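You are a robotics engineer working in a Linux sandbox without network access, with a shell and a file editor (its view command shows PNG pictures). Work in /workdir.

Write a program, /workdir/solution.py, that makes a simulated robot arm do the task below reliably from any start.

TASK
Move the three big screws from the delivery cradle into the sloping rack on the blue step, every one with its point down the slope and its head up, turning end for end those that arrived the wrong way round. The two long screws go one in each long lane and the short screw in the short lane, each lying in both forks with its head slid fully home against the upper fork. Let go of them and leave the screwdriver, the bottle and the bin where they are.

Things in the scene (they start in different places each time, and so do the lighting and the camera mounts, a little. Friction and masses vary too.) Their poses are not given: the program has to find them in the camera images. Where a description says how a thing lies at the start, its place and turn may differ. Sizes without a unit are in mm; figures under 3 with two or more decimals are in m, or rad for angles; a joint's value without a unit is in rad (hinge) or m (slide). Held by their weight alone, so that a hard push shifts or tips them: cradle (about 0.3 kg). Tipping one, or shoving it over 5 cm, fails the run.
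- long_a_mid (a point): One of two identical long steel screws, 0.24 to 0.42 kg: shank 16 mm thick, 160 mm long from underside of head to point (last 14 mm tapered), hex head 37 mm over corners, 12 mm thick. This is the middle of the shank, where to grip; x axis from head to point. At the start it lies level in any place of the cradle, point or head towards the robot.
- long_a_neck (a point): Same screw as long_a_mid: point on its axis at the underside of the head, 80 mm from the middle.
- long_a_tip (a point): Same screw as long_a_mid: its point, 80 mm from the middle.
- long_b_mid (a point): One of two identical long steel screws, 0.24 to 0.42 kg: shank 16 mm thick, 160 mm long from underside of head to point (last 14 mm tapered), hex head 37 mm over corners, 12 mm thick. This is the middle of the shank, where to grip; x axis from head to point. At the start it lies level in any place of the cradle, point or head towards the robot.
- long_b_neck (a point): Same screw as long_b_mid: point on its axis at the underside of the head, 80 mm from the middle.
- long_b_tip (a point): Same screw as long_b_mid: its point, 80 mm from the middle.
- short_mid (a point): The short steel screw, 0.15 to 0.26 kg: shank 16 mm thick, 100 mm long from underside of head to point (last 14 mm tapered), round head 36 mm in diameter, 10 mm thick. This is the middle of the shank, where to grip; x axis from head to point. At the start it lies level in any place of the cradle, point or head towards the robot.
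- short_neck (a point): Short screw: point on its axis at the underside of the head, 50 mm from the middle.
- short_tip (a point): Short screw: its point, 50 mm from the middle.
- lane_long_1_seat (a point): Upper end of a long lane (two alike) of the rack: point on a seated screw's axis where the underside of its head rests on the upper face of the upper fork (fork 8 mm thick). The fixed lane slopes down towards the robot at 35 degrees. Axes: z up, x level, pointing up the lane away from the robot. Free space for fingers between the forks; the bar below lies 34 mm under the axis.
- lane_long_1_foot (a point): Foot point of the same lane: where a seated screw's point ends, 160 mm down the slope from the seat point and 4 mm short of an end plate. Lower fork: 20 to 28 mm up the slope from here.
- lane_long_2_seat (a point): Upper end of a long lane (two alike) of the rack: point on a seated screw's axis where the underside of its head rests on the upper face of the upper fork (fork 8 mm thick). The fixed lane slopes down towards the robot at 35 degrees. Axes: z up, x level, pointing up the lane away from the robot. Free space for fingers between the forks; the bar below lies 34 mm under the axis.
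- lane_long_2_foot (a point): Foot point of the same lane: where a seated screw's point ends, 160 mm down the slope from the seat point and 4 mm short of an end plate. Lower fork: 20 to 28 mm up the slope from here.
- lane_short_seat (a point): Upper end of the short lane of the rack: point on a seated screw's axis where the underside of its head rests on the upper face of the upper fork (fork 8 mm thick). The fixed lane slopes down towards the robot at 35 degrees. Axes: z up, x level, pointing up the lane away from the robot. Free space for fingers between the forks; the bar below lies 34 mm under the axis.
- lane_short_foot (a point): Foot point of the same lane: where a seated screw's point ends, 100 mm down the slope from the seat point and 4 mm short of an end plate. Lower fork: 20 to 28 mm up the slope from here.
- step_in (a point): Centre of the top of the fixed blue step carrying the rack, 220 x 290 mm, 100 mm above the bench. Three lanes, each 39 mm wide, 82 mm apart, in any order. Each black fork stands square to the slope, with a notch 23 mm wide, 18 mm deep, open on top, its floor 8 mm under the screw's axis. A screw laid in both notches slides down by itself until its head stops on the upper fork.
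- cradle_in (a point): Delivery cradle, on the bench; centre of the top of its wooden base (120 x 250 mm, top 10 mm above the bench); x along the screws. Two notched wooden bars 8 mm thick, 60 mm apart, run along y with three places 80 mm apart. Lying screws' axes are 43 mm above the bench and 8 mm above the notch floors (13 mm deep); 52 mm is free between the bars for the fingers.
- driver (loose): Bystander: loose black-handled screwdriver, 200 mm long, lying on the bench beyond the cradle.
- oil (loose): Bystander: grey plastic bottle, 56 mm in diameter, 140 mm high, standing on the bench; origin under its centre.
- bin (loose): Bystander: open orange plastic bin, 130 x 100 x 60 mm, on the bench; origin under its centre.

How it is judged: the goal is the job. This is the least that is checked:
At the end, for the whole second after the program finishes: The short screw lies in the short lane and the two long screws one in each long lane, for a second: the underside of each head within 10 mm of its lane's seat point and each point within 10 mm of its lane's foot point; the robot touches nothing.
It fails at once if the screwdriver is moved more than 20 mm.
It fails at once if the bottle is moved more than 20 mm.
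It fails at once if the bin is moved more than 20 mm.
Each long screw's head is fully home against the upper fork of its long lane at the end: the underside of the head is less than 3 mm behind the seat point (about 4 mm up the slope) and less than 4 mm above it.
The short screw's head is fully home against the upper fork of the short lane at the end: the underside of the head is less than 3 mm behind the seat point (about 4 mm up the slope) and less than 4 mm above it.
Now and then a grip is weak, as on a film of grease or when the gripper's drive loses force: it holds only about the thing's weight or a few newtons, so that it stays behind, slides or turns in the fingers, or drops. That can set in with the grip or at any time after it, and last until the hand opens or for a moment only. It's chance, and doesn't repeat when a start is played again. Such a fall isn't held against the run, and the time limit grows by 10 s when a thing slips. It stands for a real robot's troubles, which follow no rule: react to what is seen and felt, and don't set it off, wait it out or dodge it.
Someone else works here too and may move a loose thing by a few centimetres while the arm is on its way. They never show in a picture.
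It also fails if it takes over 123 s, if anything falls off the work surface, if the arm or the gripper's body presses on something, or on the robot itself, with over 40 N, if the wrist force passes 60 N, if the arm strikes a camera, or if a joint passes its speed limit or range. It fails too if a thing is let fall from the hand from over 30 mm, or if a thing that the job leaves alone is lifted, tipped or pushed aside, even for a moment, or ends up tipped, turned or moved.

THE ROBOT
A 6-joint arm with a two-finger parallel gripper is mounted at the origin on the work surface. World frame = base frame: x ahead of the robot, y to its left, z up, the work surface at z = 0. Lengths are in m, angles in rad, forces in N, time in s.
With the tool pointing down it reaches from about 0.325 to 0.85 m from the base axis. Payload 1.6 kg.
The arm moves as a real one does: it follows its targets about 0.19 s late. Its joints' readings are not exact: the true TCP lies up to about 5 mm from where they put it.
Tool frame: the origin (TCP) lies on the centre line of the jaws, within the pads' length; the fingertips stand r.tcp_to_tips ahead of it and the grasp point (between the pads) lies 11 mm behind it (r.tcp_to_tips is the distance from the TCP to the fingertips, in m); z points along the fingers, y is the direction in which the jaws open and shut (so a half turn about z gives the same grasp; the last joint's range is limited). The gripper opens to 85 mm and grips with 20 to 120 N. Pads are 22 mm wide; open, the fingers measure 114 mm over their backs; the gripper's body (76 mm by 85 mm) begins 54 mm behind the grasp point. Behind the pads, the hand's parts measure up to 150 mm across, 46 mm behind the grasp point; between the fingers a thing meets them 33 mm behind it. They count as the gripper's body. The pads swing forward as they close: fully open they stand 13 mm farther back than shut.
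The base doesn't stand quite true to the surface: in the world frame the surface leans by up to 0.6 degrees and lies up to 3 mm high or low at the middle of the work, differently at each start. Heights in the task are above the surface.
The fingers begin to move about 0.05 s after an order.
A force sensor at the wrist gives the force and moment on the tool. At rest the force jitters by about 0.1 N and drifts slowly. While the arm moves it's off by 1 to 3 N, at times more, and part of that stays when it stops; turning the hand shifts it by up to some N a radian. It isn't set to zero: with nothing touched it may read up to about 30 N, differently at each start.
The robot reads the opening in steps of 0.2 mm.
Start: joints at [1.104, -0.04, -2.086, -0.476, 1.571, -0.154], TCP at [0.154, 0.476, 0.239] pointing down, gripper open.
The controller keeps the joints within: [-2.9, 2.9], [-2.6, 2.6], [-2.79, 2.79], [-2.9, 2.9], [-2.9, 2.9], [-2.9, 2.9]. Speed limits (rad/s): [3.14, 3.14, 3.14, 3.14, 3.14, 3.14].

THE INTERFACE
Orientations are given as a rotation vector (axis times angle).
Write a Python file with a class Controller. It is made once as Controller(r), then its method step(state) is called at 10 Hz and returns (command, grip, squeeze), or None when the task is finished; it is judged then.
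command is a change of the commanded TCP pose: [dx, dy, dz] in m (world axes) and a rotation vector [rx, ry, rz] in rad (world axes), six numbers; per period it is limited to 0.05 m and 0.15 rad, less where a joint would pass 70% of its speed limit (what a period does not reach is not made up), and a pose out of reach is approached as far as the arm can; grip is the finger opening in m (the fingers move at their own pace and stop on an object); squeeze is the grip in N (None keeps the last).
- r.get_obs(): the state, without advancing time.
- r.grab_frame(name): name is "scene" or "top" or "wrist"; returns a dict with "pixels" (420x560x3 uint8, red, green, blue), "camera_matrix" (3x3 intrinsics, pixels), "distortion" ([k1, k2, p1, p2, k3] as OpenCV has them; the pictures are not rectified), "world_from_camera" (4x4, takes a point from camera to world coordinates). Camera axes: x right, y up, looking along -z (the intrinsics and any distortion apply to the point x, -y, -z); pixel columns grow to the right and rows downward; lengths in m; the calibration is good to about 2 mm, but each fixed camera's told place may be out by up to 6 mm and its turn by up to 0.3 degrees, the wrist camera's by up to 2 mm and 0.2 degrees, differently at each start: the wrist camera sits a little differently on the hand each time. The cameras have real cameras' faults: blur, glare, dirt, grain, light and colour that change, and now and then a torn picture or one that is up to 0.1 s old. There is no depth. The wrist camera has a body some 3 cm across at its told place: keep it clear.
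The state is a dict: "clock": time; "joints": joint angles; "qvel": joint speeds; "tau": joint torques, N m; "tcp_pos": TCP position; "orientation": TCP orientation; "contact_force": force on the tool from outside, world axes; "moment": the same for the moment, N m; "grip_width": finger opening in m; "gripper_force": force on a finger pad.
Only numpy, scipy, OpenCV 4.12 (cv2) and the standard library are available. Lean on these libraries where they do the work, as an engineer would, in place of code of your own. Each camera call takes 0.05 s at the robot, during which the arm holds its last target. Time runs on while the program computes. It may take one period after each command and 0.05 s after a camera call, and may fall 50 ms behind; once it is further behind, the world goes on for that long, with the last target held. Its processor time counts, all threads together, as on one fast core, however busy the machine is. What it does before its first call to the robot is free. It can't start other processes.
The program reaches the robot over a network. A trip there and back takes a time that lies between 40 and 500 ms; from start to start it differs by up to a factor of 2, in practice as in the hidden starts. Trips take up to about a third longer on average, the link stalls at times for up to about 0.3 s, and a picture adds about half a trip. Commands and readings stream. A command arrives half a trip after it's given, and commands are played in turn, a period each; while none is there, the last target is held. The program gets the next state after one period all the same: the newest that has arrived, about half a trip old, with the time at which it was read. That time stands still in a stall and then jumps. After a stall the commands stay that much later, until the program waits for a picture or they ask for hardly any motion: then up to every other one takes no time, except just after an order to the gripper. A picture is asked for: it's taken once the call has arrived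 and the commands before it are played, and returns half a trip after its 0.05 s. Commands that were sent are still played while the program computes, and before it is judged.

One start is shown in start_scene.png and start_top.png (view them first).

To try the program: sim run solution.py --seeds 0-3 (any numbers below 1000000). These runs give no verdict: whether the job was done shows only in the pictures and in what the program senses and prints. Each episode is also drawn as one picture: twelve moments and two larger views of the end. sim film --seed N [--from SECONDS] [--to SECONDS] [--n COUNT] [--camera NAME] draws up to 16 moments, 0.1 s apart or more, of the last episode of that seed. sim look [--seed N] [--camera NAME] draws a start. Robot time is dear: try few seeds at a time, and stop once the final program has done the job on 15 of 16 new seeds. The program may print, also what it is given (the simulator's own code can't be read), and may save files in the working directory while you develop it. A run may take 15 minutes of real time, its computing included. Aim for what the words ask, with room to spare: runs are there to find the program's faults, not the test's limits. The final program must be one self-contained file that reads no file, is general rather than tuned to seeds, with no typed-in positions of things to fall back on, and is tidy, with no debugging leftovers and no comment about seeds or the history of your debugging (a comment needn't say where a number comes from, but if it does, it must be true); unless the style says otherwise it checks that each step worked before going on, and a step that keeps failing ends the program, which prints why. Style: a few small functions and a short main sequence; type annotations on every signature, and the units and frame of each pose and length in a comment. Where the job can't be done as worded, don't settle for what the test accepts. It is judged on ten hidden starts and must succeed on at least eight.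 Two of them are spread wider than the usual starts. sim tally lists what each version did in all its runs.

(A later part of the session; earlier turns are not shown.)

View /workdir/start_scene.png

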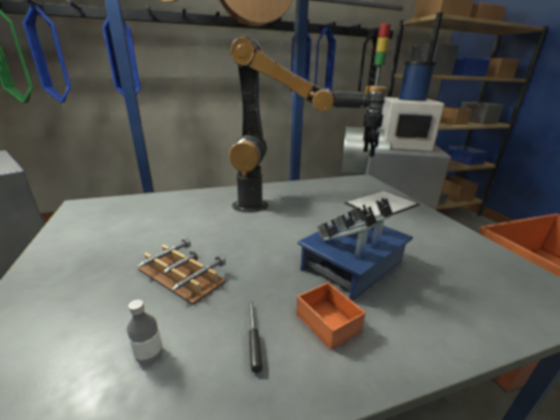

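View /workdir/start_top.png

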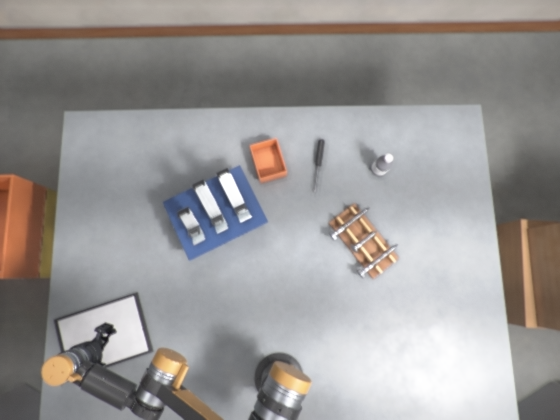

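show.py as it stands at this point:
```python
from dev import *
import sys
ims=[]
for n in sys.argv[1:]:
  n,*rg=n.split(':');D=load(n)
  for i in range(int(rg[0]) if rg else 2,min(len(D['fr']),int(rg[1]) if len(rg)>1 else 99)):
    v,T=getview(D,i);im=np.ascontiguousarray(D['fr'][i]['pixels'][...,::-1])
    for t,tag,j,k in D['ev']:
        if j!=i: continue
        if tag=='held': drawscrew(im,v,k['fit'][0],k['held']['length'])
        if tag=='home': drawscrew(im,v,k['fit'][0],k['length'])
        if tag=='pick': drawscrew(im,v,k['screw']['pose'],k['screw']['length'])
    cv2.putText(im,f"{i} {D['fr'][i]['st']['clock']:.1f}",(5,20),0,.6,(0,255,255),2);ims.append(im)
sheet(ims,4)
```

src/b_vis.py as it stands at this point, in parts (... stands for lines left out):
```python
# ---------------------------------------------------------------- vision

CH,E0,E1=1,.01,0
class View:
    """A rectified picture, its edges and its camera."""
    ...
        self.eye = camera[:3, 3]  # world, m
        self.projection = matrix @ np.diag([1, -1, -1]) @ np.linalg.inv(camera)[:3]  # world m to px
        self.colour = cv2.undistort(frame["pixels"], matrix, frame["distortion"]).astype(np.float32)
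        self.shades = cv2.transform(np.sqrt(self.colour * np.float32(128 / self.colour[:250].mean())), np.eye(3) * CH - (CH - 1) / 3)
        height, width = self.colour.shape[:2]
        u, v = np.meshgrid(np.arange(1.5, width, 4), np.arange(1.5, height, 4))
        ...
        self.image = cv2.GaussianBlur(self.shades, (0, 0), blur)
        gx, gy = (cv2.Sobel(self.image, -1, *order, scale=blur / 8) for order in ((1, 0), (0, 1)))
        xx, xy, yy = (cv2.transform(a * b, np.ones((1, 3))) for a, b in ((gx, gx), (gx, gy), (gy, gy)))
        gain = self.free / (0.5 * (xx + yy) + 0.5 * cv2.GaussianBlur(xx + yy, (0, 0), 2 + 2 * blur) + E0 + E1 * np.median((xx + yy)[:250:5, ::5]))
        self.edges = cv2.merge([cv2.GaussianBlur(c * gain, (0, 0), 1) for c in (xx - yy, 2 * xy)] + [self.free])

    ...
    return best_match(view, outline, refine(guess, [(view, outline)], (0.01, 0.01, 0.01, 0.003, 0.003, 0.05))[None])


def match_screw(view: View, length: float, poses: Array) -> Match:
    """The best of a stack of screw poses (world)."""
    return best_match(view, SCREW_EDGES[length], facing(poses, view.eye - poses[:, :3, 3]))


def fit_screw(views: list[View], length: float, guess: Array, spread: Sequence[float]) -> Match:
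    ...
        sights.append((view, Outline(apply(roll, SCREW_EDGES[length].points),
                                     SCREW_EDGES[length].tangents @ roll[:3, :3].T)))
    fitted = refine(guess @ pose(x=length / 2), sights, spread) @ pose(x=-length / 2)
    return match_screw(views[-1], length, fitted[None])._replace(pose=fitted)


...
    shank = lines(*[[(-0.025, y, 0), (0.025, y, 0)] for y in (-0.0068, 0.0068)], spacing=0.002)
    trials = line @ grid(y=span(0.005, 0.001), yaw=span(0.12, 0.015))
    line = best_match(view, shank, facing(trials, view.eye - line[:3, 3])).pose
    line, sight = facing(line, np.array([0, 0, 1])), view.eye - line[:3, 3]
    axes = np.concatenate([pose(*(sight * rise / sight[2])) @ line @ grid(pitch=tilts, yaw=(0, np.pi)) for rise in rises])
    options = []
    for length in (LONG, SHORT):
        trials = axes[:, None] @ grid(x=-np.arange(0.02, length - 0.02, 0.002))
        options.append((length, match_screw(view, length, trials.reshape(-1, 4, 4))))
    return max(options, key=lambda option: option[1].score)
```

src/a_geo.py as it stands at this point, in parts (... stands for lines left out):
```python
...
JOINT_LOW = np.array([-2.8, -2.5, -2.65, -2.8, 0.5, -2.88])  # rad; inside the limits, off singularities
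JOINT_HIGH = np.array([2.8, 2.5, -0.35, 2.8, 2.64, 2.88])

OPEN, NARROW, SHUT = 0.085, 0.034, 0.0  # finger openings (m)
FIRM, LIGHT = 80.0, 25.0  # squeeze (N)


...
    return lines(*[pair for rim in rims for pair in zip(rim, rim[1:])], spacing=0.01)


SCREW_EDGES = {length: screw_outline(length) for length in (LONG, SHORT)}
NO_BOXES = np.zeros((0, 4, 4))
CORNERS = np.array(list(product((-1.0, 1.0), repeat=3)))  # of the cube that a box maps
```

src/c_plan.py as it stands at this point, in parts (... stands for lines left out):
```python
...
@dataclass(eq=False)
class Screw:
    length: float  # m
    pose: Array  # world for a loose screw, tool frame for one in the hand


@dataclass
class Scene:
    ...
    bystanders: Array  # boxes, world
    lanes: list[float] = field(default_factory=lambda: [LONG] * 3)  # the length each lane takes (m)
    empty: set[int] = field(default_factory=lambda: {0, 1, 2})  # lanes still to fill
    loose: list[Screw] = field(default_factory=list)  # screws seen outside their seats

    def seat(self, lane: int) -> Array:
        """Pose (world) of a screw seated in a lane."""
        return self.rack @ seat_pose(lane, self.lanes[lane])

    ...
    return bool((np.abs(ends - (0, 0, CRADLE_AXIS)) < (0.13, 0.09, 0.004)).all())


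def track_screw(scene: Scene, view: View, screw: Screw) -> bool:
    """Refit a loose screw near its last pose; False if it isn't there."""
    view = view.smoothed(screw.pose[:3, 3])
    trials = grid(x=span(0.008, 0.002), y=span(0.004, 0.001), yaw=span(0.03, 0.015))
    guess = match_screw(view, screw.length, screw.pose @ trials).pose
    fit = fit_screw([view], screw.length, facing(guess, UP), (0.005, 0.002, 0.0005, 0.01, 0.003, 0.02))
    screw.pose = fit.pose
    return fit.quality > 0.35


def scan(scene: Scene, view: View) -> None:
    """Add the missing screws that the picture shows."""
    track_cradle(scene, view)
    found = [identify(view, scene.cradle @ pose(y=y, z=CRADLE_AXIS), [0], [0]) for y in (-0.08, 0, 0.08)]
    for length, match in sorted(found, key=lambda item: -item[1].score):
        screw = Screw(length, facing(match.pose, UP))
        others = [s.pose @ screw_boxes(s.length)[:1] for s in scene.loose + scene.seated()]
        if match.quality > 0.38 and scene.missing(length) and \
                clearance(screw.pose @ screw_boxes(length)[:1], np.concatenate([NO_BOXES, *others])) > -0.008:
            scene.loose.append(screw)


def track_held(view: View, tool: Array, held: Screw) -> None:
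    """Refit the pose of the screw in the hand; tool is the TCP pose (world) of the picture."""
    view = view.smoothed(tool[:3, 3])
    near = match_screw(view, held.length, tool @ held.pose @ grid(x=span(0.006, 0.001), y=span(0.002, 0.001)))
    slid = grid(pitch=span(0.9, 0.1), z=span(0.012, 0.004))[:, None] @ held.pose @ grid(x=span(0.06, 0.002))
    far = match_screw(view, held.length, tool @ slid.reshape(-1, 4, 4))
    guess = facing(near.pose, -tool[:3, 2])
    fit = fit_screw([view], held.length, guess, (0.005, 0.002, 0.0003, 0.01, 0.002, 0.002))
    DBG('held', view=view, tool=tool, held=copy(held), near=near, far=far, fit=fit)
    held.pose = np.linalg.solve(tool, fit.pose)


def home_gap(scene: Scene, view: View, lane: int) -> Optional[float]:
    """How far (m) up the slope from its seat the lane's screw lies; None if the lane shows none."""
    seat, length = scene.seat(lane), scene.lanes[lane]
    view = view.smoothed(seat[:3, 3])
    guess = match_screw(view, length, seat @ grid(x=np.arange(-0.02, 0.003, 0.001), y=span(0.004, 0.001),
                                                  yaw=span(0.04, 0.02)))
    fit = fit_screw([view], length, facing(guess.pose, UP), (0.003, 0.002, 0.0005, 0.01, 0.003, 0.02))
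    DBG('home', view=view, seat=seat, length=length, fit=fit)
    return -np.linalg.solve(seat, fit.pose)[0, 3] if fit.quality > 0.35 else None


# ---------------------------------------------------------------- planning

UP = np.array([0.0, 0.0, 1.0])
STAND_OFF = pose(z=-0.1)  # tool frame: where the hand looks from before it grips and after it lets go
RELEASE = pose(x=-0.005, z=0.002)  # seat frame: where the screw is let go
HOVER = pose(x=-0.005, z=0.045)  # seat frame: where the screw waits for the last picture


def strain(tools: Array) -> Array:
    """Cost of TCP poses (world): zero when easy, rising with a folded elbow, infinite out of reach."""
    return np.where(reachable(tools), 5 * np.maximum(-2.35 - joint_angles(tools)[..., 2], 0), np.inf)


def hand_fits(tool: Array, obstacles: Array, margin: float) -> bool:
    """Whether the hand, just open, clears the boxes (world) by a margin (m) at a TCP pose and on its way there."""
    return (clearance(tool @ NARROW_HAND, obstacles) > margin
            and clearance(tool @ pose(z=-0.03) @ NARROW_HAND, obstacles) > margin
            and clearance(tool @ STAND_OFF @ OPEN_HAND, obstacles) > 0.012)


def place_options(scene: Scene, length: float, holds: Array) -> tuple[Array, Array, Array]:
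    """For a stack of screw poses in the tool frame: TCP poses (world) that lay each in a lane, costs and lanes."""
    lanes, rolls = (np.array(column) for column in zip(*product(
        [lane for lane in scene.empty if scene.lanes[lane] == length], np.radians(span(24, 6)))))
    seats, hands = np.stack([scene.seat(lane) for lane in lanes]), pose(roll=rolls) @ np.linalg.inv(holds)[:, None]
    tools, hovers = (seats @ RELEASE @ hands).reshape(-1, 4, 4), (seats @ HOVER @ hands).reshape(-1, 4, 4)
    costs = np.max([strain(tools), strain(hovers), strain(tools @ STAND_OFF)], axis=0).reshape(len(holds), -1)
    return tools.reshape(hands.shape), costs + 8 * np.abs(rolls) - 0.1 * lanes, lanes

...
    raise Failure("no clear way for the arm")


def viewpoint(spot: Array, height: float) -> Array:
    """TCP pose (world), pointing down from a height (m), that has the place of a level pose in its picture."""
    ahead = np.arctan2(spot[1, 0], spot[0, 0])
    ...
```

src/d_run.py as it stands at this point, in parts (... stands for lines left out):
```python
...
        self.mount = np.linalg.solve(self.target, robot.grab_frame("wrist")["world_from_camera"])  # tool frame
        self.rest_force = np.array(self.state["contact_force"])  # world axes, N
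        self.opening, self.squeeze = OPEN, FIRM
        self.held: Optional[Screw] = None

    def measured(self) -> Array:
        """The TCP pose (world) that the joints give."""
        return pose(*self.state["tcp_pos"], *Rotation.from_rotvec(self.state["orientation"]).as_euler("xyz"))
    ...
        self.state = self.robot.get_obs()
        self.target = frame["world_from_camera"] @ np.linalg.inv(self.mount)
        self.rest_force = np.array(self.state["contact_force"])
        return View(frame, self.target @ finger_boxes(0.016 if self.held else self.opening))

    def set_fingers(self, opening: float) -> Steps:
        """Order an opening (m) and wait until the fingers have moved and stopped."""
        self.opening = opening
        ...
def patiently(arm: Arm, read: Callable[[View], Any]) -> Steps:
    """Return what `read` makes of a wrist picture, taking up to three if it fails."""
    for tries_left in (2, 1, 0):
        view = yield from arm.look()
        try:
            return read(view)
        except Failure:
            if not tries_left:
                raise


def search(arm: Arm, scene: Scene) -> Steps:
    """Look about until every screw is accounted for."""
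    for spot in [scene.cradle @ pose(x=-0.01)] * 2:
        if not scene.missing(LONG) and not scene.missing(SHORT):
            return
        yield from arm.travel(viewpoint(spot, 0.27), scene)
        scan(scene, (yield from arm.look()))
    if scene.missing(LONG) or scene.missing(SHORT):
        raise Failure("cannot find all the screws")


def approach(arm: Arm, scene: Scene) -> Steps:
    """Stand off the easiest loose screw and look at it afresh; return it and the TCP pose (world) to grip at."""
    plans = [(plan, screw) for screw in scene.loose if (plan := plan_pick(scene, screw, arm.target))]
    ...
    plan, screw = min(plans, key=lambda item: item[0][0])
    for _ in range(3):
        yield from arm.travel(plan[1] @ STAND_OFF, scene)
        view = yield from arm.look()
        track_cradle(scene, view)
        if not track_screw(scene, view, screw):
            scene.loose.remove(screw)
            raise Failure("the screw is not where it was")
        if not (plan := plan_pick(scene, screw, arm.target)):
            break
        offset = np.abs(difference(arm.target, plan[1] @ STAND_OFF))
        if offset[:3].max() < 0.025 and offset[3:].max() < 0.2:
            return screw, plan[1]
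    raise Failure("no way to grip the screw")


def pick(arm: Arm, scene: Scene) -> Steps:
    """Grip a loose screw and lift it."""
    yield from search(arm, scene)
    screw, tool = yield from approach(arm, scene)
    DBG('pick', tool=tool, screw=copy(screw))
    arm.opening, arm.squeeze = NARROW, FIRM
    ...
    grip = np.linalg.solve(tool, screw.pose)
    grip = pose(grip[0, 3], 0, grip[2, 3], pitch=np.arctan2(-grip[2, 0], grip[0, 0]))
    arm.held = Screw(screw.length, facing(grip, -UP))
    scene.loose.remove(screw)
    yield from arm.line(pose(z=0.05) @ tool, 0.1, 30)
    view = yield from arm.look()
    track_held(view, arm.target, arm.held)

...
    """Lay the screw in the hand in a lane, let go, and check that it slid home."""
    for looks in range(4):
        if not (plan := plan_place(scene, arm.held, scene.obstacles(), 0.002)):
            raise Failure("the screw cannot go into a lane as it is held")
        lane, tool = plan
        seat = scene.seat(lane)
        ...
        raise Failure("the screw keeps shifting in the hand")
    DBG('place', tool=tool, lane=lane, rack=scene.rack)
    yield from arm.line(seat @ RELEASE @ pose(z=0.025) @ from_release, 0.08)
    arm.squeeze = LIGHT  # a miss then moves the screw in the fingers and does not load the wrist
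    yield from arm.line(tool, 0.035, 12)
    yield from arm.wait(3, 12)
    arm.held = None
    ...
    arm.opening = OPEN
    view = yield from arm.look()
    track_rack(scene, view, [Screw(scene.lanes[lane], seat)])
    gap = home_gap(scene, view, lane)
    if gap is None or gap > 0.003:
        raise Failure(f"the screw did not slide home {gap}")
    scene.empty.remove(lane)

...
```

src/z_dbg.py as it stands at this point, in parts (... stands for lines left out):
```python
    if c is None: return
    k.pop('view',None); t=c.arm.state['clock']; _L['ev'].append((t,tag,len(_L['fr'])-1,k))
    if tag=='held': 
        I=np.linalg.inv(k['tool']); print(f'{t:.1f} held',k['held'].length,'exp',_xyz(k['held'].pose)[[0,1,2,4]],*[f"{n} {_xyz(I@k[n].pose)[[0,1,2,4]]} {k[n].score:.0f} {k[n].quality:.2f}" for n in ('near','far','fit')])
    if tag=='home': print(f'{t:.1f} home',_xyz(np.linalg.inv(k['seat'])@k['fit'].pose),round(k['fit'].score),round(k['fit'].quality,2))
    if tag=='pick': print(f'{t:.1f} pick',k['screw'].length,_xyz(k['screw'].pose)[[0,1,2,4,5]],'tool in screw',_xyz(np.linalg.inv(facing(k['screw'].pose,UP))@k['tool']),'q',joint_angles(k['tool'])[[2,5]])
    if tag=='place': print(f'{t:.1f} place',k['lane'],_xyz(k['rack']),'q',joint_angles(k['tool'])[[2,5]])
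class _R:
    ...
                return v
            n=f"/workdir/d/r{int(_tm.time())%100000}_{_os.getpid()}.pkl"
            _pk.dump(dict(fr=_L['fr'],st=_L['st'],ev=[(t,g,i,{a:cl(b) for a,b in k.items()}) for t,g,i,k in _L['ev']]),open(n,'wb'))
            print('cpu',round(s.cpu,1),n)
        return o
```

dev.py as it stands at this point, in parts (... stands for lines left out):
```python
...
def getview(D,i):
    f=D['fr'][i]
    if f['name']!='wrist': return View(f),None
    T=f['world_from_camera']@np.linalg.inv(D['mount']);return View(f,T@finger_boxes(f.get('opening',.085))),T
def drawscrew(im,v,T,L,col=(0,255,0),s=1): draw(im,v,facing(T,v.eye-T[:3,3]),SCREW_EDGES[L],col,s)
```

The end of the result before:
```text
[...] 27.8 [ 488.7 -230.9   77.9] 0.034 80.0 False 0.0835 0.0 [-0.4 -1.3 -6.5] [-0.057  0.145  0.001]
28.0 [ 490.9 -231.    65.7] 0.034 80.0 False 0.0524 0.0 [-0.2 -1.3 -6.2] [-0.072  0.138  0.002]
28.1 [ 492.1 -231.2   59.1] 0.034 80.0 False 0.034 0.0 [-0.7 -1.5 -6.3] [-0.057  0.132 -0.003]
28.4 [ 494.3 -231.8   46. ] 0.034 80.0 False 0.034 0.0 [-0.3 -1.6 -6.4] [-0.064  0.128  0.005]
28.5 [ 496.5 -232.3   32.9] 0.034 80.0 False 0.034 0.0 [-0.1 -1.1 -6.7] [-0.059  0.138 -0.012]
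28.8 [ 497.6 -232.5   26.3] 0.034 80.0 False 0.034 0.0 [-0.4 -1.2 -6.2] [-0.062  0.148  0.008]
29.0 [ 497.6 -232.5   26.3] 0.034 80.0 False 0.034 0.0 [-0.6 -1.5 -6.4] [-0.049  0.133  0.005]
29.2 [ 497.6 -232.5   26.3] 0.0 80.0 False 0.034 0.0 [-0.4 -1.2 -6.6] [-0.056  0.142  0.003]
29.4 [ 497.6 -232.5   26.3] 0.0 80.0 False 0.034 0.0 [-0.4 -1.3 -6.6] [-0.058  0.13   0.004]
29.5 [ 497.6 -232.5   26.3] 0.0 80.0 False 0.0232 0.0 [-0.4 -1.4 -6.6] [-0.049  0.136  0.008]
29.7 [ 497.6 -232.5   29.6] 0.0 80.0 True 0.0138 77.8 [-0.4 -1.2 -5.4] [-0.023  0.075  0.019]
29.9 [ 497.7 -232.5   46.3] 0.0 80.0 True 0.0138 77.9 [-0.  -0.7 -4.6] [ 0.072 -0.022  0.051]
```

```bash
cd /workdir; sed -i 's/^CH,E0,E1=1,.01,0$//; s/np.eye(3) \* CH - (CH - 1) \/ 3/3 * np.eye(3) - 2 \/ 3/; s/E0 + E1 \* np.median((xx + yy)\[:250:5, ::5\])/0.008/' src/b_vis.py; cat > t6.py <<'E'
from dev import *
ims=[]
for n in ('22529','22591','22579'):
    D=load(n)
    for i in (0,3):
        f=dict(D['fr'][i]);f['world_from_camera']=D['mount'];v=View(f)
        for sd in (-1,1):
            im=np.uint8(np.clip(v.plan(v.colour,pose(0,sd*.0425,-.02,roll=np.pi/2),300,.0002)[...,::-1]*128/v.colour[:250].mean()*1.5,0,255)).copy()
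            for k in range(0,300,50): cv2.line(im,(k,0),(k,8),(0,0,255));cv2.line(im,(0,k),(8,k),(0,0,255))
            ims.append(cv2.resize(im,None,fx=1.4,fy=1.4))
sheet(ims,4)
E
python3 t6.py; python3 - <<'E'
import os;os.rename('/workdir/m.png','/workdir/m1.png')
E
python3 show.py 22579
```

View /workdir/m1.png

View /workdir/m.png

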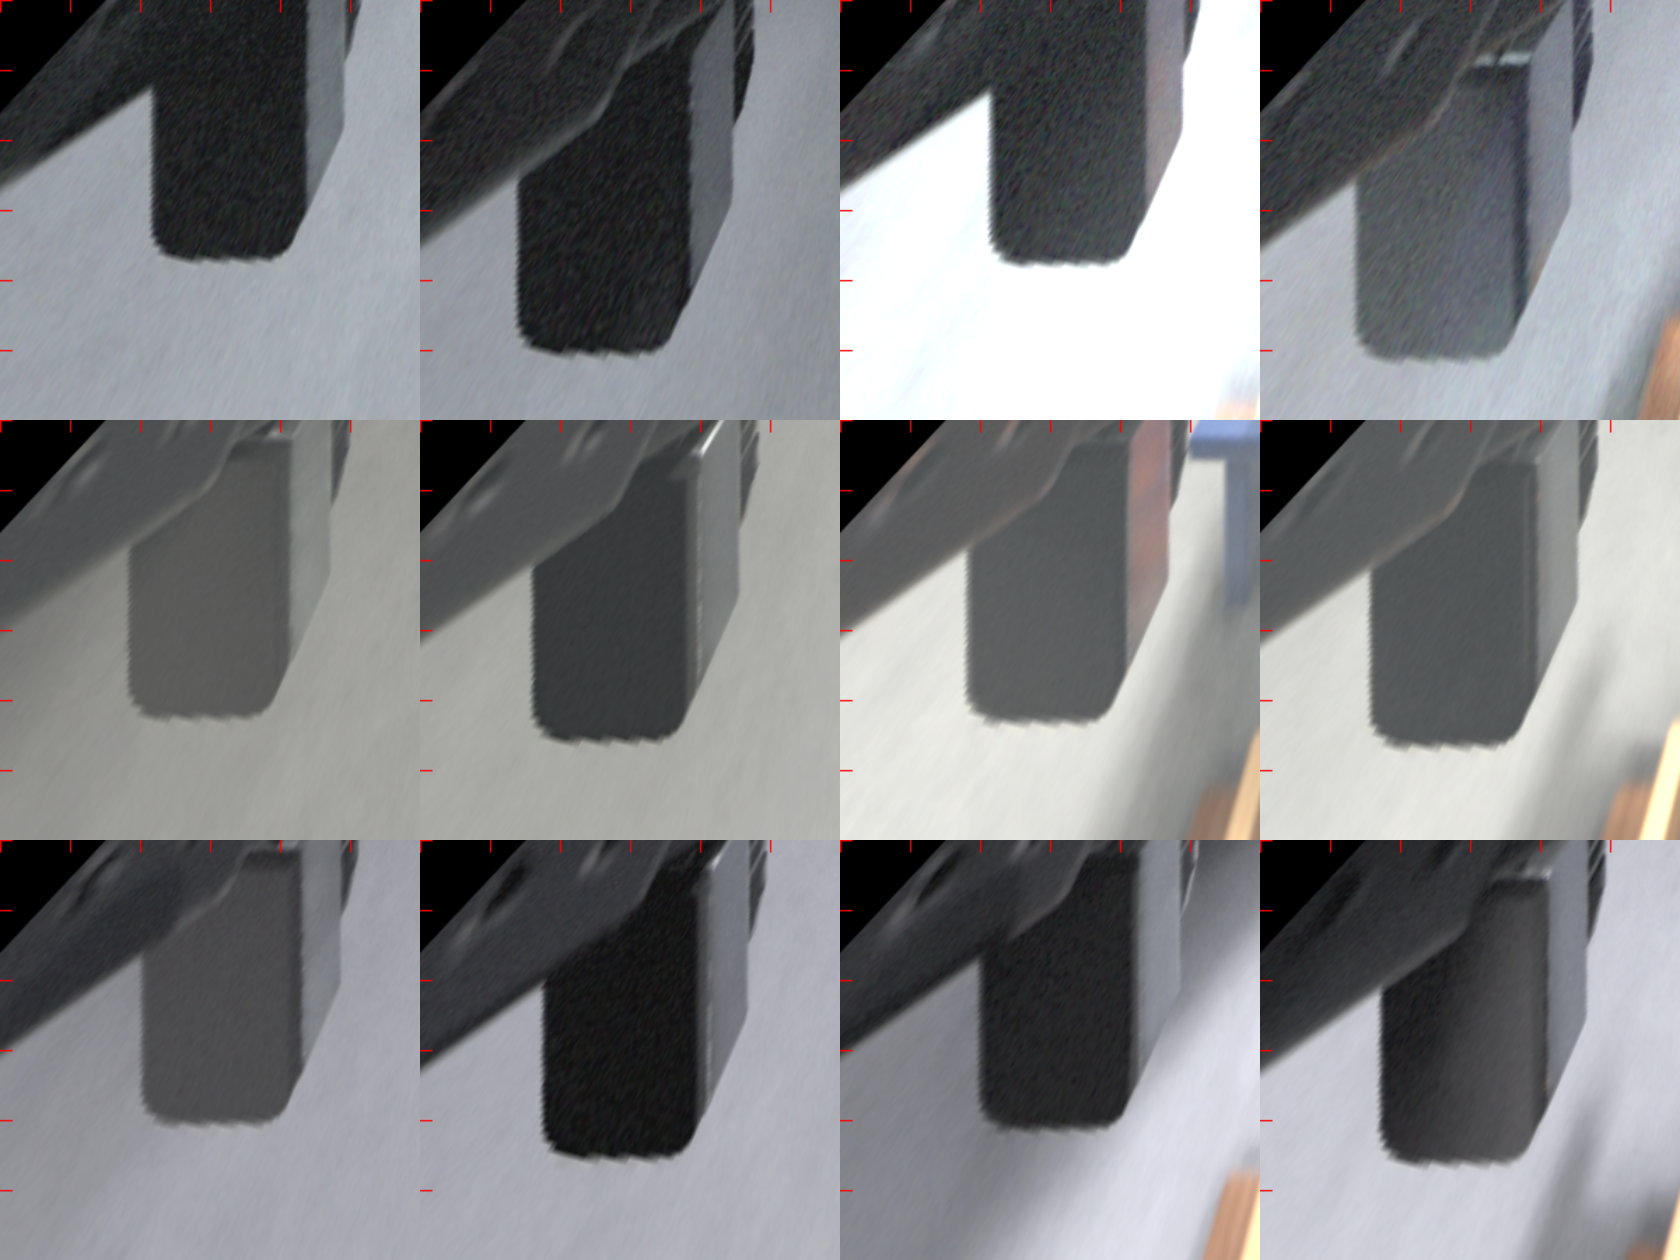

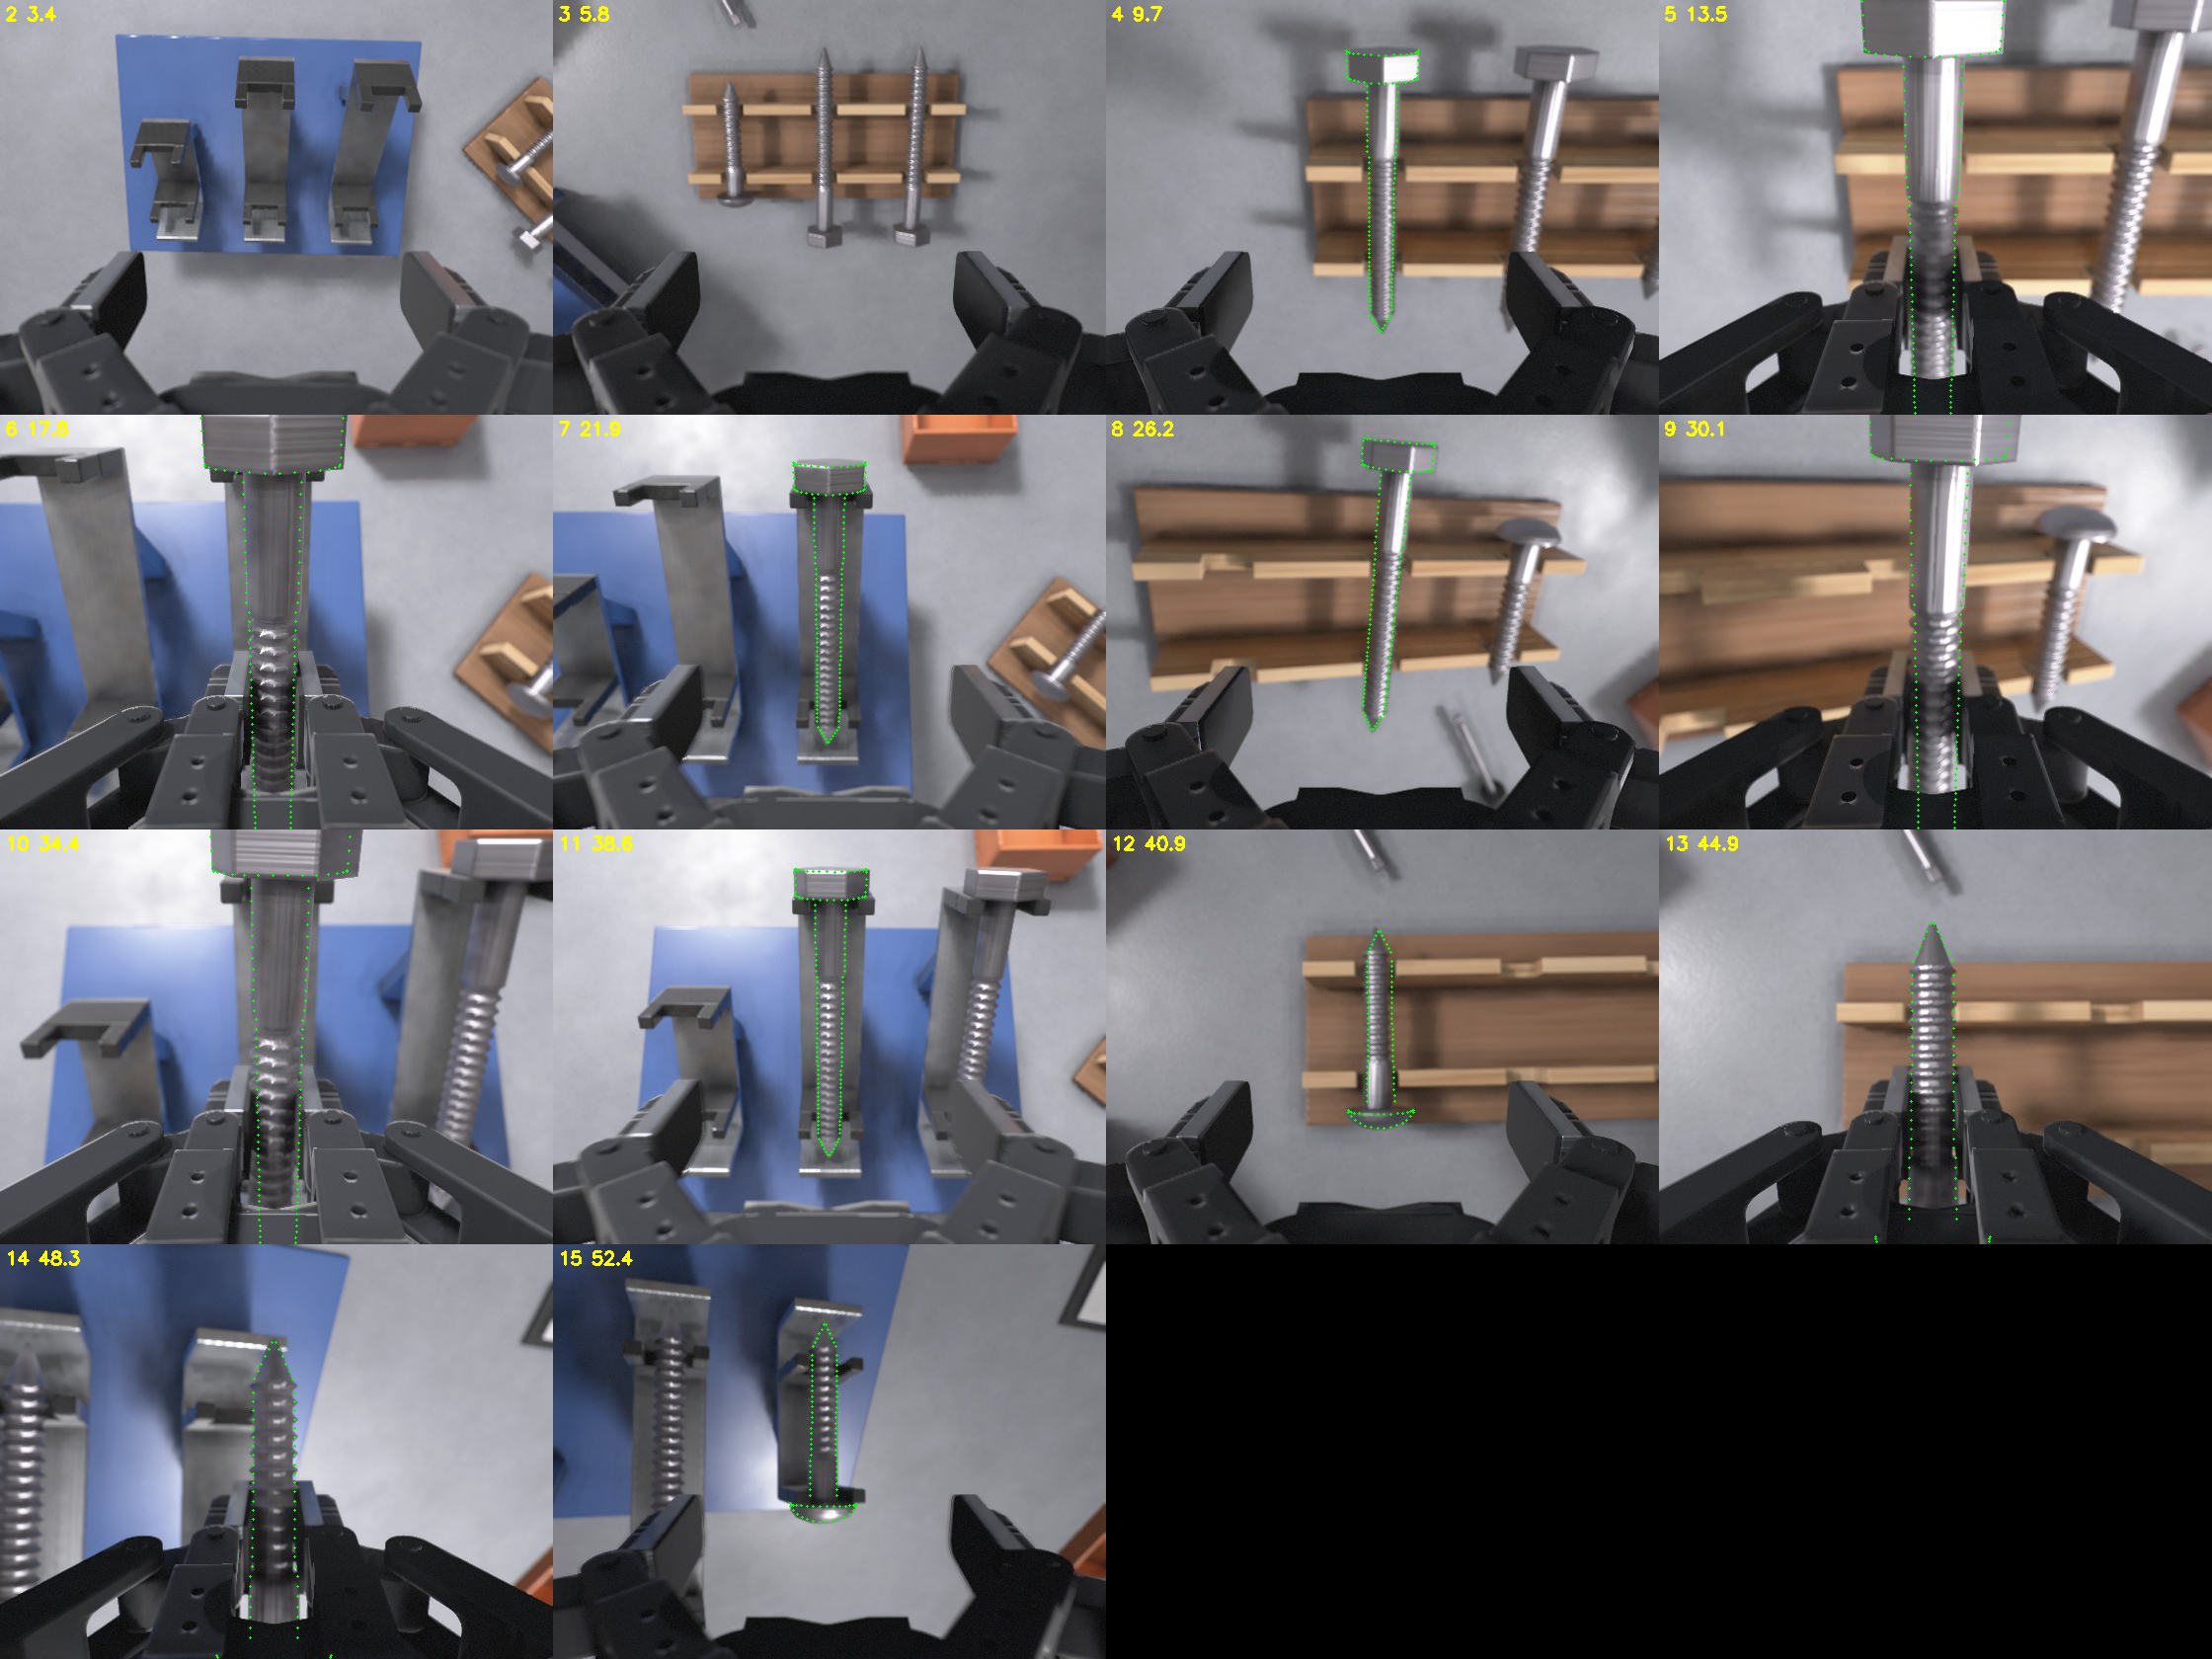

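```bash
cd /workdir; python3 - <<'E'
s=open('src/a_geo.py').read()
s=s.replace('''SCREW_EDGES = {''','''def end_outline(length: float, head: bool) -> Outline:
    """The head's or the point's end of a screw's outline: the part that tells where it is in the fingers."""
    points, tangents = SCREW_EDGES[length]
    keep = points[:, 0] < 0.02 if head else points[:, 0] > length - 0.04
    return Outline(points[keep], tangents[keep])


PAD_EDGES = lines(*[[(x0, y, z0), (x1, y, z1)] for y in (-OPEN / 2, OPEN / 2) for x0, z0, x1, z1 in (
    (-0.008, -0.006, 0.005, -0.006), (-0.0123, -0.009, -0.0123, -0.022))], spacing=0.001)  # open hand, tool frame
SCREW_EDGES = {''').replace("FIRM, LIGHT = 80.0, 25.0","FIRM, LIGHT = 60.0, 25.0")
open('src/a_geo.py','w').write(s)

s=open('src/b_vis.py').read()
s=s.replace('''def match_screw(view: View, length: float, poses: Array) -> Match:
    """The best of a stack of screw poses (world)."""
    return best_match(view, SCREW_EDGES[length], facing(poses, view.eye - poses[:, :3, 3]))
''','''def match_screw(view: View, outline: Outline, poses: Array) -> Match:
    """The best of a stack of screw poses (world) for a screw's outline."""
    poses = poses.reshape(-1, 4, 4)
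    return best_match(view, outline, facing(poses, view.eye - poses[:, :3, 3]))
''').replace("match_screw(views[-1], length, fitted[None])","match_screw(views[-1], SCREW_EDGES[length], fitted)").replace("match_screw(view, length, trials.reshape(-1, 4, 4))","match_screw(view, SCREW_EDGES[length], trials)")
s=s.replace("    line, sight = facing(line, np.array([0, 0, 1])), view","    line, sight = facing(line, UP), view")
open('src/b_vis.py','w').write(s)

s=open('src/c_plan.py').read()
s=s.replace("UP = np.array([0.0, 0.0, 1.0])\n","")
s=s.replace("""one in the hand
""","""one in the hand
    seen: Optional[View] = None  # the picture it was found in, if it lies outside the cradle's notches
""",1)
s=s.replace("""their seats

""","""their seats
    clues: list[Array] = field(default_factory=list)  # poses (world) near which a screw was last known

""",1)
a=s.index("def track_screw");b=s.index("# ---------------------------------------------------------------- planning")
s=s[:a]+'''def track_screw(scene: Scene, view: View, screw: Screw) -> bool:
    """Refit a loose screw near its last pose; False if it isn't there."""
    view, outline = view.smoothed(screw.pose[:3, 3]), SCREW_EDGES[screw.length]
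    if screw.seen is None:
        trials = screw.pose @ grid(x=span(0.008, 0.002), y=span(0.004, 0.001), yaw=span(0.03, 0.015))
        views, spread = [view], (0.005, 0.002, 0.0005, 0.01, 0.003, 0.02)
    else:  # height and tilt are in doubt: slide both ends along the earlier picture's lines of sight
        ends = apply(screw.pose, np.array([(0, 0, 0), (screw.length, 0, 0)]))
        rises = np.array(list(product(span(0.03, 0.004), repeat=2)))[..., None]
        ends = ends + rises * (screw.seen.eye - ends) / (screw.seen.eye - ends)[:, 2:]
        dx, dy, dz = (ends[:, 1] - ends[:, 0]).T
        trials = pose(*ends[:, 0].T, pitch=-np.arctan2(dz, np.hypot(dx, dy)), yaw=np.arctan2(dy, dx))
        trials = trials[:, None] @ grid(x=span(0.006, 0.002), y=span(0.002, 0.002))
        views, spread = [screw.seen, view], (0.005, 0.005, 0.005, 0.01, 0.05, 0.05)
    fit = fit_screw(views, screw.length, facing(match_screw(view, outline, trials).pose, UP), spread)
    DBG('track', fit=fit, length=screw.length)
    screw.pose = fit.pose
    return fit.quality > 0.42


def home_gap(scene: Scene, view: View, lane: int) -> float:
    """How far (m) up the slope from its seat the lane's screw lies; infinite if the lane shows none."""
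    seat, length = scene.seat(lane), scene.lanes[lane]
    view = view.smoothed(seat[:3, 3])
    trials = seat @ grid(x=np.arange(-0.02, 0.003, 0.001), y=span(0.004, 0.001), yaw=span(0.04, 0.02))
    guess = facing(match_screw(view, SCREW_EDGES[length], trials).pose, UP)
    fit = fit_screw([view], length, guess, (0.003, 0.002, 0.0005, 0.01, 0.003, 0.02))
    head = match_screw(view, end_outline(length, True), fit.pose)
    DBG('home', seat=seat, length=length, fit=fit, head=head)
    return -np.linalg.solve(seat, fit.pose)[0, 3] if min(fit.quality, head.quality) > 0.33 else np.inf


def admit(scene: Scene, found: list[tuple[float, Match]], seen: Optional[View]) -> None:
    """Take the convincing ones of some (length, match) as loose screws, best first, unless they are known."""
    for length, match in sorted(found, key=lambda item: -item[1].score):
        known = np.concatenate([NO_BOXES] + [s.pose @ screw_boxes(s.length)[:1] for s in scene.loose + scene.seated()])
        apart = clearance(match.pose @ screw_boxes(length)[:1], known) > -0.008
        DBG('cand', length=length, fit=match, apart=apart)
        if match.quality > 0.48 and match.score > 20 and apart and scene.missing(length):
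            scene.loose.append(Screw(length, facing(match.pose, UP), seen and seen.smoothed(match.pose[:3, 3])))


def scan(scene: Scene, view: View) -> None:
    """Add the missing screws that a picture shows: in the cradle's places or, failing that, anywhere."""
    track_cradle(scene, view)
    admit(scene, [identify(view, scene.cradle @ pose(y=y, z=CRADLE_AXIS), [0], [0]) for y in (-0.08, 0, 0.08)], None)
    if not scene.missing(LONG) and not scene.missing(SHORT):
        return
    supports, probe, found = scene.obstacles(), boxes((-8, 8, -8, 8, -8, 8)), []
    known = [s.pose @ screw_boxes(s.length) for s in scene.loose + scene.seated()]
    for height in (0.012, 0.05, 0.112, 0.16, 0.21):  # bench, cradle, step, foot and top of the lanes
        for spot in thread_spots(view, scene.cradle[2, 3] + height):
            sighted = hidden((view.eye + 2 * (spot[:3, 3] - view.eye))[None], view.eye, np.concatenate([NO_BOXES, *known]))
            if -0.008 < clearance(spot @ probe, supports) < 0.02 and not sighted[0]:
                rises, tilts = ([0], span(0.12, 0.06)) if height < 0.02 else (span(0.015, 0.015), span(0.6, 0.15))
                found.append(identify(view, spot, rises, tilts))
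    admit(scene, found, view)


def track_held(view: View, tool: Array, held: Screw) -> bool:
    """Refit the screw in the hand, with the TCP at a pose (world); True if it has slid or turned."""
    view, outline = view.smoothed(tool[:3, 3]), end_outline(held.length, held.pose[0, 0] < 0)
    near = match_screw(view, outline, tool @ held.pose @ grid(x=span(0.005, 0.0005)))
    turned = pose(z=-0.011) @ grid(pitch=span(1.0, 0.05), z=(0.005, 0.011, 0.017, 0.023)) @ held.pose
    far = match_screw(view, outline, tool @ turned[:, None] @ grid(x=span(0.06, 0.002)))
    slipped = near.quality < 0.4 or near.quality < 0.7 * far.quality
    DBG('held', tool=tool, held=copy(held), near=near, far=far, fit=far if slipped else near)
    held.pose = facing(np.linalg.solve(tool, (far if slipped else near).pose), -UP)
    return slipped


'''+s[b:]
s=s.replace('''RELEASE = pose(x=-0.005, z=0.002)''','RELEASE = pose(x=-0.005, z=0.002)').replace("HOVER = pose(x=-0.005, z=0.045)","HOVER = pose(x=-0.008, z=0.045)")
s=s.replace('''def viewpoint(''','''def plan_set_down(scene: Scene, held: Screw, now: Array) -> Array:
    """TCP pose (world), near the present one, that holds the screw level just over free bench."""
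    obstacles, body = scene.obstacles(), np.concatenate([NARROW_HAND, held.pose @ screw_boxes(held.length)])
    places = grid(yaw=span(1.0, 0.1))[:, None] @ grid(x=(0.42, 0.5, 0.58), z=scene.cradle[2, 3] + np.array([0.022, 0.03]),
                                                      yaw=(-2.2, -1.57, -0.9, 0.9, 1.57, 2.2))
    tools = places.reshape(-1, 4, 4) @ pose(x=-held.length / 2) @ np.linalg.inv(held.pose)
    moves = difference(now, tools)
    costs = strain(tools) + strain(pose(z=0.1) @ tools) + 10 * np.linalg.norm(moves[:, :2], axis=1) + 50 * tools[:, 2, 3]
    costs += 0.5 * np.abs(joint_angles(tools) - joint_angles(now))[:, 5]
    for tool in tools[np.argsort(costs)[:np.isfinite(costs).sum()]]:
        if clearance(tool @ body, obstacles[:1]) > 0.004 and clearance(tool @ body, obstacles[1:]) > 0.029:
            return tool
    raise Failure("no room to put the screw down")


def viewpoint(''')
open('src/c_plan.py','w').write(s)
s=open('src/a_geo.py').read()
s=s.replace("OPEN, NARROW","UP = np.array([0.0, 0.0, 1.0])\nOPEN, NARROW");open('src/a_geo.py','w').write(s)

s=open('src/d_run.py').read()
s=s.replace('''        self.held: Optional[Screw] = None
''','''        self.held: Optional[Screw] = None
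        self.pad_shifts: list[float] = []  # how far to the side (m, tool y) the pictures show the open pads
''')
s=s.replace('''        return View(frame, self.target @ finger_boxes(0.016 if self.held else self.opening))
''','''        if self.state["grip_width"] > OPEN - 0.001 and len(self.pad_shifts) < 5:
            pads = best_match(View({**frame, "world_from_camera": self.mount}), PAD_EDGES,
                              grid(x=span(0.002, 0.001), y=span(0.0036, 0.0002), z=span(0.003, 0.001)))
            self.pad_shifts += [pads.pose[1, 3]] * (pads.quality > 0.6)
            DBG('pads', pads=pads)
        camera = self.target @ pose(y=-np.median(self.pad_shifts or 0)) @ self.mount
        DBG('camera', camera=camera)
        return View({**frame, "world_from_camera": camera}, self.target @ finger_boxes(self.state["grip_width"]))
''')
a=s.index("def search(");b=s.index("def approach")
s=s[:a]+'''def check_lanes(scene: Scene, view: View) -> None:
    """Note which lanes hold a screw fully home, from a picture of the whole rack."""
    track_rack(scene, view, [])
    scene.empty = {lane for lane in range(3) if home_gap(scene, view, lane) > 0.003}


def search(arm: Arm, scene: Scene) -> Steps:
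    """Look about until every screw is accounted for: where one was lost, in the cradle, then all over."""
    bench = [pose(yaw=angle) @ pose(x=radius) for radius, way in ((0.38, 1), (0.62, -1))
             for angle in way * span(0.8, 0.53 if way < 0 else 0.8)]
    spots, scene.clues = scene.clues + [scene.cradle @ pose(x=-0.01), scene.rack] + bench, []
    while scene.missing(LONG) > 0 or scene.missing(SHORT) > 0:
        if not spots:
            raise Failure("cannot find all the screws")
        spot = spots.pop(0)
        at_rack = (np.abs(np.linalg.solve(scene.rack, spot)[:2, 3]) < (0.11, 0.145)).all()
        yield from arm.travel(viewpoint(scene.rack, 0.38) if at_rack else viewpoint(spot, 0.3), scene)
        view = yield from arm.look()
        if at_rack:
            check_lanes(scene, view)
        scan(scene, view)


'''+s[b:]
s=s.replace('''            scene.loose.remove(screw)
            raise''','''            scene.loose.remove(screw)
            scan(scene, view)
            scene.clues = [screw.pose]
            raise''')
s=s.replace('''    yield from search(arm, scene)
    screw, tool''','''    screw, tool''')
s=s.replace('''    view = yield from arm.look()
    track_held(view, arm.target, arm.held)
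''','''    view = yield from arm.look()
    if track_held(view, arm.target, arm.held):
        yield from let_go(arm, scene, tool)
        raise Failure("the screw moved in the fingers as it was lifted")


def let_go(arm: Arm, scene: Scene, tool: Array) -> Steps:
    """Lower a badly held screw to a TCP pose (world), or until it rests on something, and open the fingers."""
    arm.loosen()
    try:
        yield from arm.line(tool, 0.04, 12)
        yield from arm.wait(3, 12)
    except Failure:
        yield from arm.line(arm.measured(), 0.1, np.inf)
    arm.held = None
    scene.clues = [viewpoint(tool, 0)]
    yield from arm.set_fingers(NARROW)
''')
s=s.replace('''    def set_fingers''','''    def loosen(self) -> None:
        """Grip lightly, so that a knock moves the screw in the fingers and does not load the wrist."""
        self.opening, self.squeeze = SHUT + 0.004, LIGHT

    def set_fingers''')
s=s.replace("    arm.squeeze = LIGHT  # a miss then moves the screw in the fingers and does not load the wrist\n","    arm.loosen()\n")
s=s.replace('''            raise Failure("the screw cannot go into''','''            tool = plan_set_down(scene, arm.held, arm.target)
            yield from arm.travel(pose(z=0.08) @ tool, scene)
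            yield from let_go(arm, scene, tool)
            raise Failure("the screw cannot go into''')
s=s.replace('''    gap = home_gap(scene, view, lane)
    if gap is None or gap > 0.003:
        raise Failure(f"the screw did not slide home {gap}")''','''    if home_gap(scene, view, lane) > 0.003:
        scene.clues = [scene.rack]
        raise Failure("the screw is not seen home in its lane")''')
a=s.index("def job(");b=s.index("class Controller")
s=s[:a]+'''def back_off(arm: Arm, scene: Scene) -> Steps:
    """After a failed step: note a lost screw, and withdraw the hand if it is close to something."""
    if arm.held and arm.state["grip_width"] < 0.008:
        arm.held, scene.clues = None, [arm.measured() @ pose(roll=np.pi)]
    if not arm.held and arm.opening < NARROW:
        yield from arm.set_fingers(NARROW)
    body = np.concatenate([NARROW_HAND, arm.held.pose @ screw_boxes(arm.held.length)]) if arm.held else OPEN_HAND
    for back in np.arange(0, 0.12, 0.01):
        if clearance(arm.target @ pose(z=-back) @ body, scene.obstacles()) > 0.015:
            break
    yield from arm.line(arm.target @ pose(z=-back), 0.15, np.inf)
    if not arm.held:
        arm.opening = OPEN


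def job(arm: Arm) -> Steps:
    """The main sequence."""
    scene = Scene(*find_layout(View(arm.robot.grab_frame("top"))))
    DBG('scene', scene=scene)
    yield from arm.travel(viewpoint(scene.rack @ pose(x=0.01), 0.38), scene)
    yield from patiently(arm, lambda view: find_rack(scene, view))
    for _ in range(12):
        try:
            if not arm.held:
                yield from search(arm, scene)
            if scene.loose and not arm.held:
                yield from pick(arm, scene)
            if arm.held:
                yield from place(arm, scene)
            if not scene.empty:
                print("Done: all three screws are home.")
                return
        except Failure as failure:
            print(f"{arm.state['clock']:.1f} s: {failure}.")
            yield from back_off(arm, scene)
    raise Failure("too many failed steps")


'''+s[b:]
open('src/d_run.py','w').write(s)
s=open('src/z_dbg.py').read()
s=s.replace("('near','far','fit')","('near','far')").replace("round(k['fit'].quality,2))\n","round(k['fit'].quality,2),round(k['head'].quality,2))\n    if tag=='pads' and len(c.arm.pad_shifts)<4: print('pads',_xyz(k['pads'].pose)[:3],round(k['pads'].quality,2))\n    if tag=='camera': _L['fr'][-1]['camera']=k['camera']\n    if tag=='track' and k['fit'].quality<.55: print('track',_xyz(k['fit'].pose),round(k['fit'].quality,2))\n")
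s=s.replace("print('cpu',","G=[x[0]['gripper_force'] for x in _L['st'] if x[4]]; print('gf',np.unique(np.round(G,-1),return_counts=True),'maxpush',max(x[5] for x in _L['st']))\n            print('cpu',")
open('src/z_dbg.py','w').write(s)
s=open('dev.py').read()
s=s.replace("return View(f,T@finger_boxes(f.get('opening',.085))),T","return View({**f,'world_from_camera':f.get('camera',f['world_from_camera'])},T@finger_boxes(f['st']['grip_width'])),T")
open('dev.py','w').write(s)
E
cat > t7.py <<'E'
from dev import *
import dev,sys
def dbg(tag,**k):
    I=np.linalg.inv(k['tool']);print(k['held'].length,'exp',xyz(k['held'].pose)[[0,1,2,4]],*[f"{n} {xyz(I@k[n].pose)[[0,1,2,4]]} {k[n].score:.0f} {k[n].quality:.2f}" for n in ('near','far')])
dev.DBG=dbg
for n in sys.argv[1:]:
    D=load(n)
    for i in (0,2,3):
        p=best_match(View({**D['fr'][i],'world_from_camera':D['mount']}),PAD_EDGES,grid(x=span(0.002, 0.001), y=span(0.0036, 0.0002), z=span(0.003, 0.001)));print('pads',xyz(p.pose)[:3],p.quality)
    for t,tag,j,k in D['ev']:
        if tag=='held':
            v,T=getview(D,j);h=k['held']['pose'].copy()
            if 'camera' not in D['fr'][j]: h[1,3]=p.pose[1,3]
            t0=time.process_time();print(n,j,track_held(v,T,Screw(k['held']['length'],h)),round(time.process_time()-t0,2))
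E
export OMP_NUM_THREADS=1 OPENBLAS_NUM_THREADS=1; python3 t7.py 22529 22591 22579
```

```text
pads [ 0.  -2.2 -1. ] 1.3009859323501587
pads [ 0.  -2.2  0. ] 1.3581624031066895
pads [ 0.  -2.2  0. ] 1.341500997543335
pads [-1.  -0.6  0. ] 1.2908360958099365
pads [-1.  -0.6  1. ] 1.3134435415267944
pads [-1.  -0.6  1. ] 1.341845989227295
0.1 exp [ 41.3  -0.6 -18.3 -10. ] near [ 39.8  -0.6 -18.  -10. ] 16 0.66 far [39.3 -0.6  6.6 33. ] 25 0.87
22591 5 False 0.06
0.1 exp [ 39.2  -0.6 -17.9 -10. ] near [ 39.2  -0.6 -17.9 -10. ] 12 0.55 far [44.2 -0.6 21.7 33. ] 17 0.68
22591 6 False 0.05
0.16 exp [ 31.5  -0.6 -16.6 -10. ] near [ 30.   -0.6 -16.3 -10. ] 18 0.65 far [ 29.   -0.6 -19.   -4.3] 20 0.72
22591 9 False 0.06
0.16 exp [ 30.   -0.6 -16.3 -10. ] near [ 30.5  -0.6 -16.4 -10. ] 20 0.69 far [ 29.5  -0.6 -19.1  -4.3] 24 0.79
22591 10 False 0.06
0.16 exp [69.8 -0.6 -4.3  1.4] near [68.8 -0.6 -4.4  1.4] 6 0.36 far [71.5 -0.6  4.1 -1.5] 13 0.51
22591 13 True 0.07
0.16 exp [69.8 -0.6 -4.3  1.4] near [69.3 -0.6 -4.3  1.4] 5 0.34 far [74.7 -0.6 58.4 35.7] 16 0.57
22591 14 True 0.06
pads [ 1.  -0.8 -1. ] 1.3408541679382324
pads [ 1.  -0.8 -1. ] 1.3132076263427734
pads [ 1.  -0.8  0. ] 1.334306240081787
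0.16 exp [ 70.9  -0.8 -23.5 -10. ] near [ 70.9  -0.8 -23.5 -10. ] 31 1.12 far [ 70.   -0.8 -25.7  -7.1] 32 1.14
22579 5 False 0.06
0.16 exp [ 70.9  -0.8 -23.6 -10. ] near [ 70.9  -0.8 -23.6 -10. ] 21 0.82 far [ 70.   -0.8 -25.8  -7.2] 23 0.88
22579 6 False 0.06
0.16 exp [ 73.   -0.8 -22.1  -8.6] near [ 72.5  -0.8 -22.   -8.6] -3 0.17 far [78.5 -0.8 57.9 40.1] 18 0.65
22579 9 True 0.06
0.16 exp [ 72.8  -0.8 -22.1  -8.6] near [ 72.8  -0.8 -22.1  -8.6] 2 0.32 far [57.  -0.8 41.6 37.2] 13 0.51
22579 10 True 0.06
0.1 exp [-39.5  -0.8 -25.4 -20. ] near [-34.8  -0.8 -23.7 -20. ] 19 0.92 far [-33.1  -0.8 -21.4 -25.7] 22 1.02
22579 13 False 0.04
0.1 exp [-35.8  -0.8 -24.  -20. ] near [-37.2  -0.8 -24.5 -20. ] 20 0.95 far [-41.8  -0.8  -4.7  -8.5] 20 0.98
22579 14 False 0.04
```

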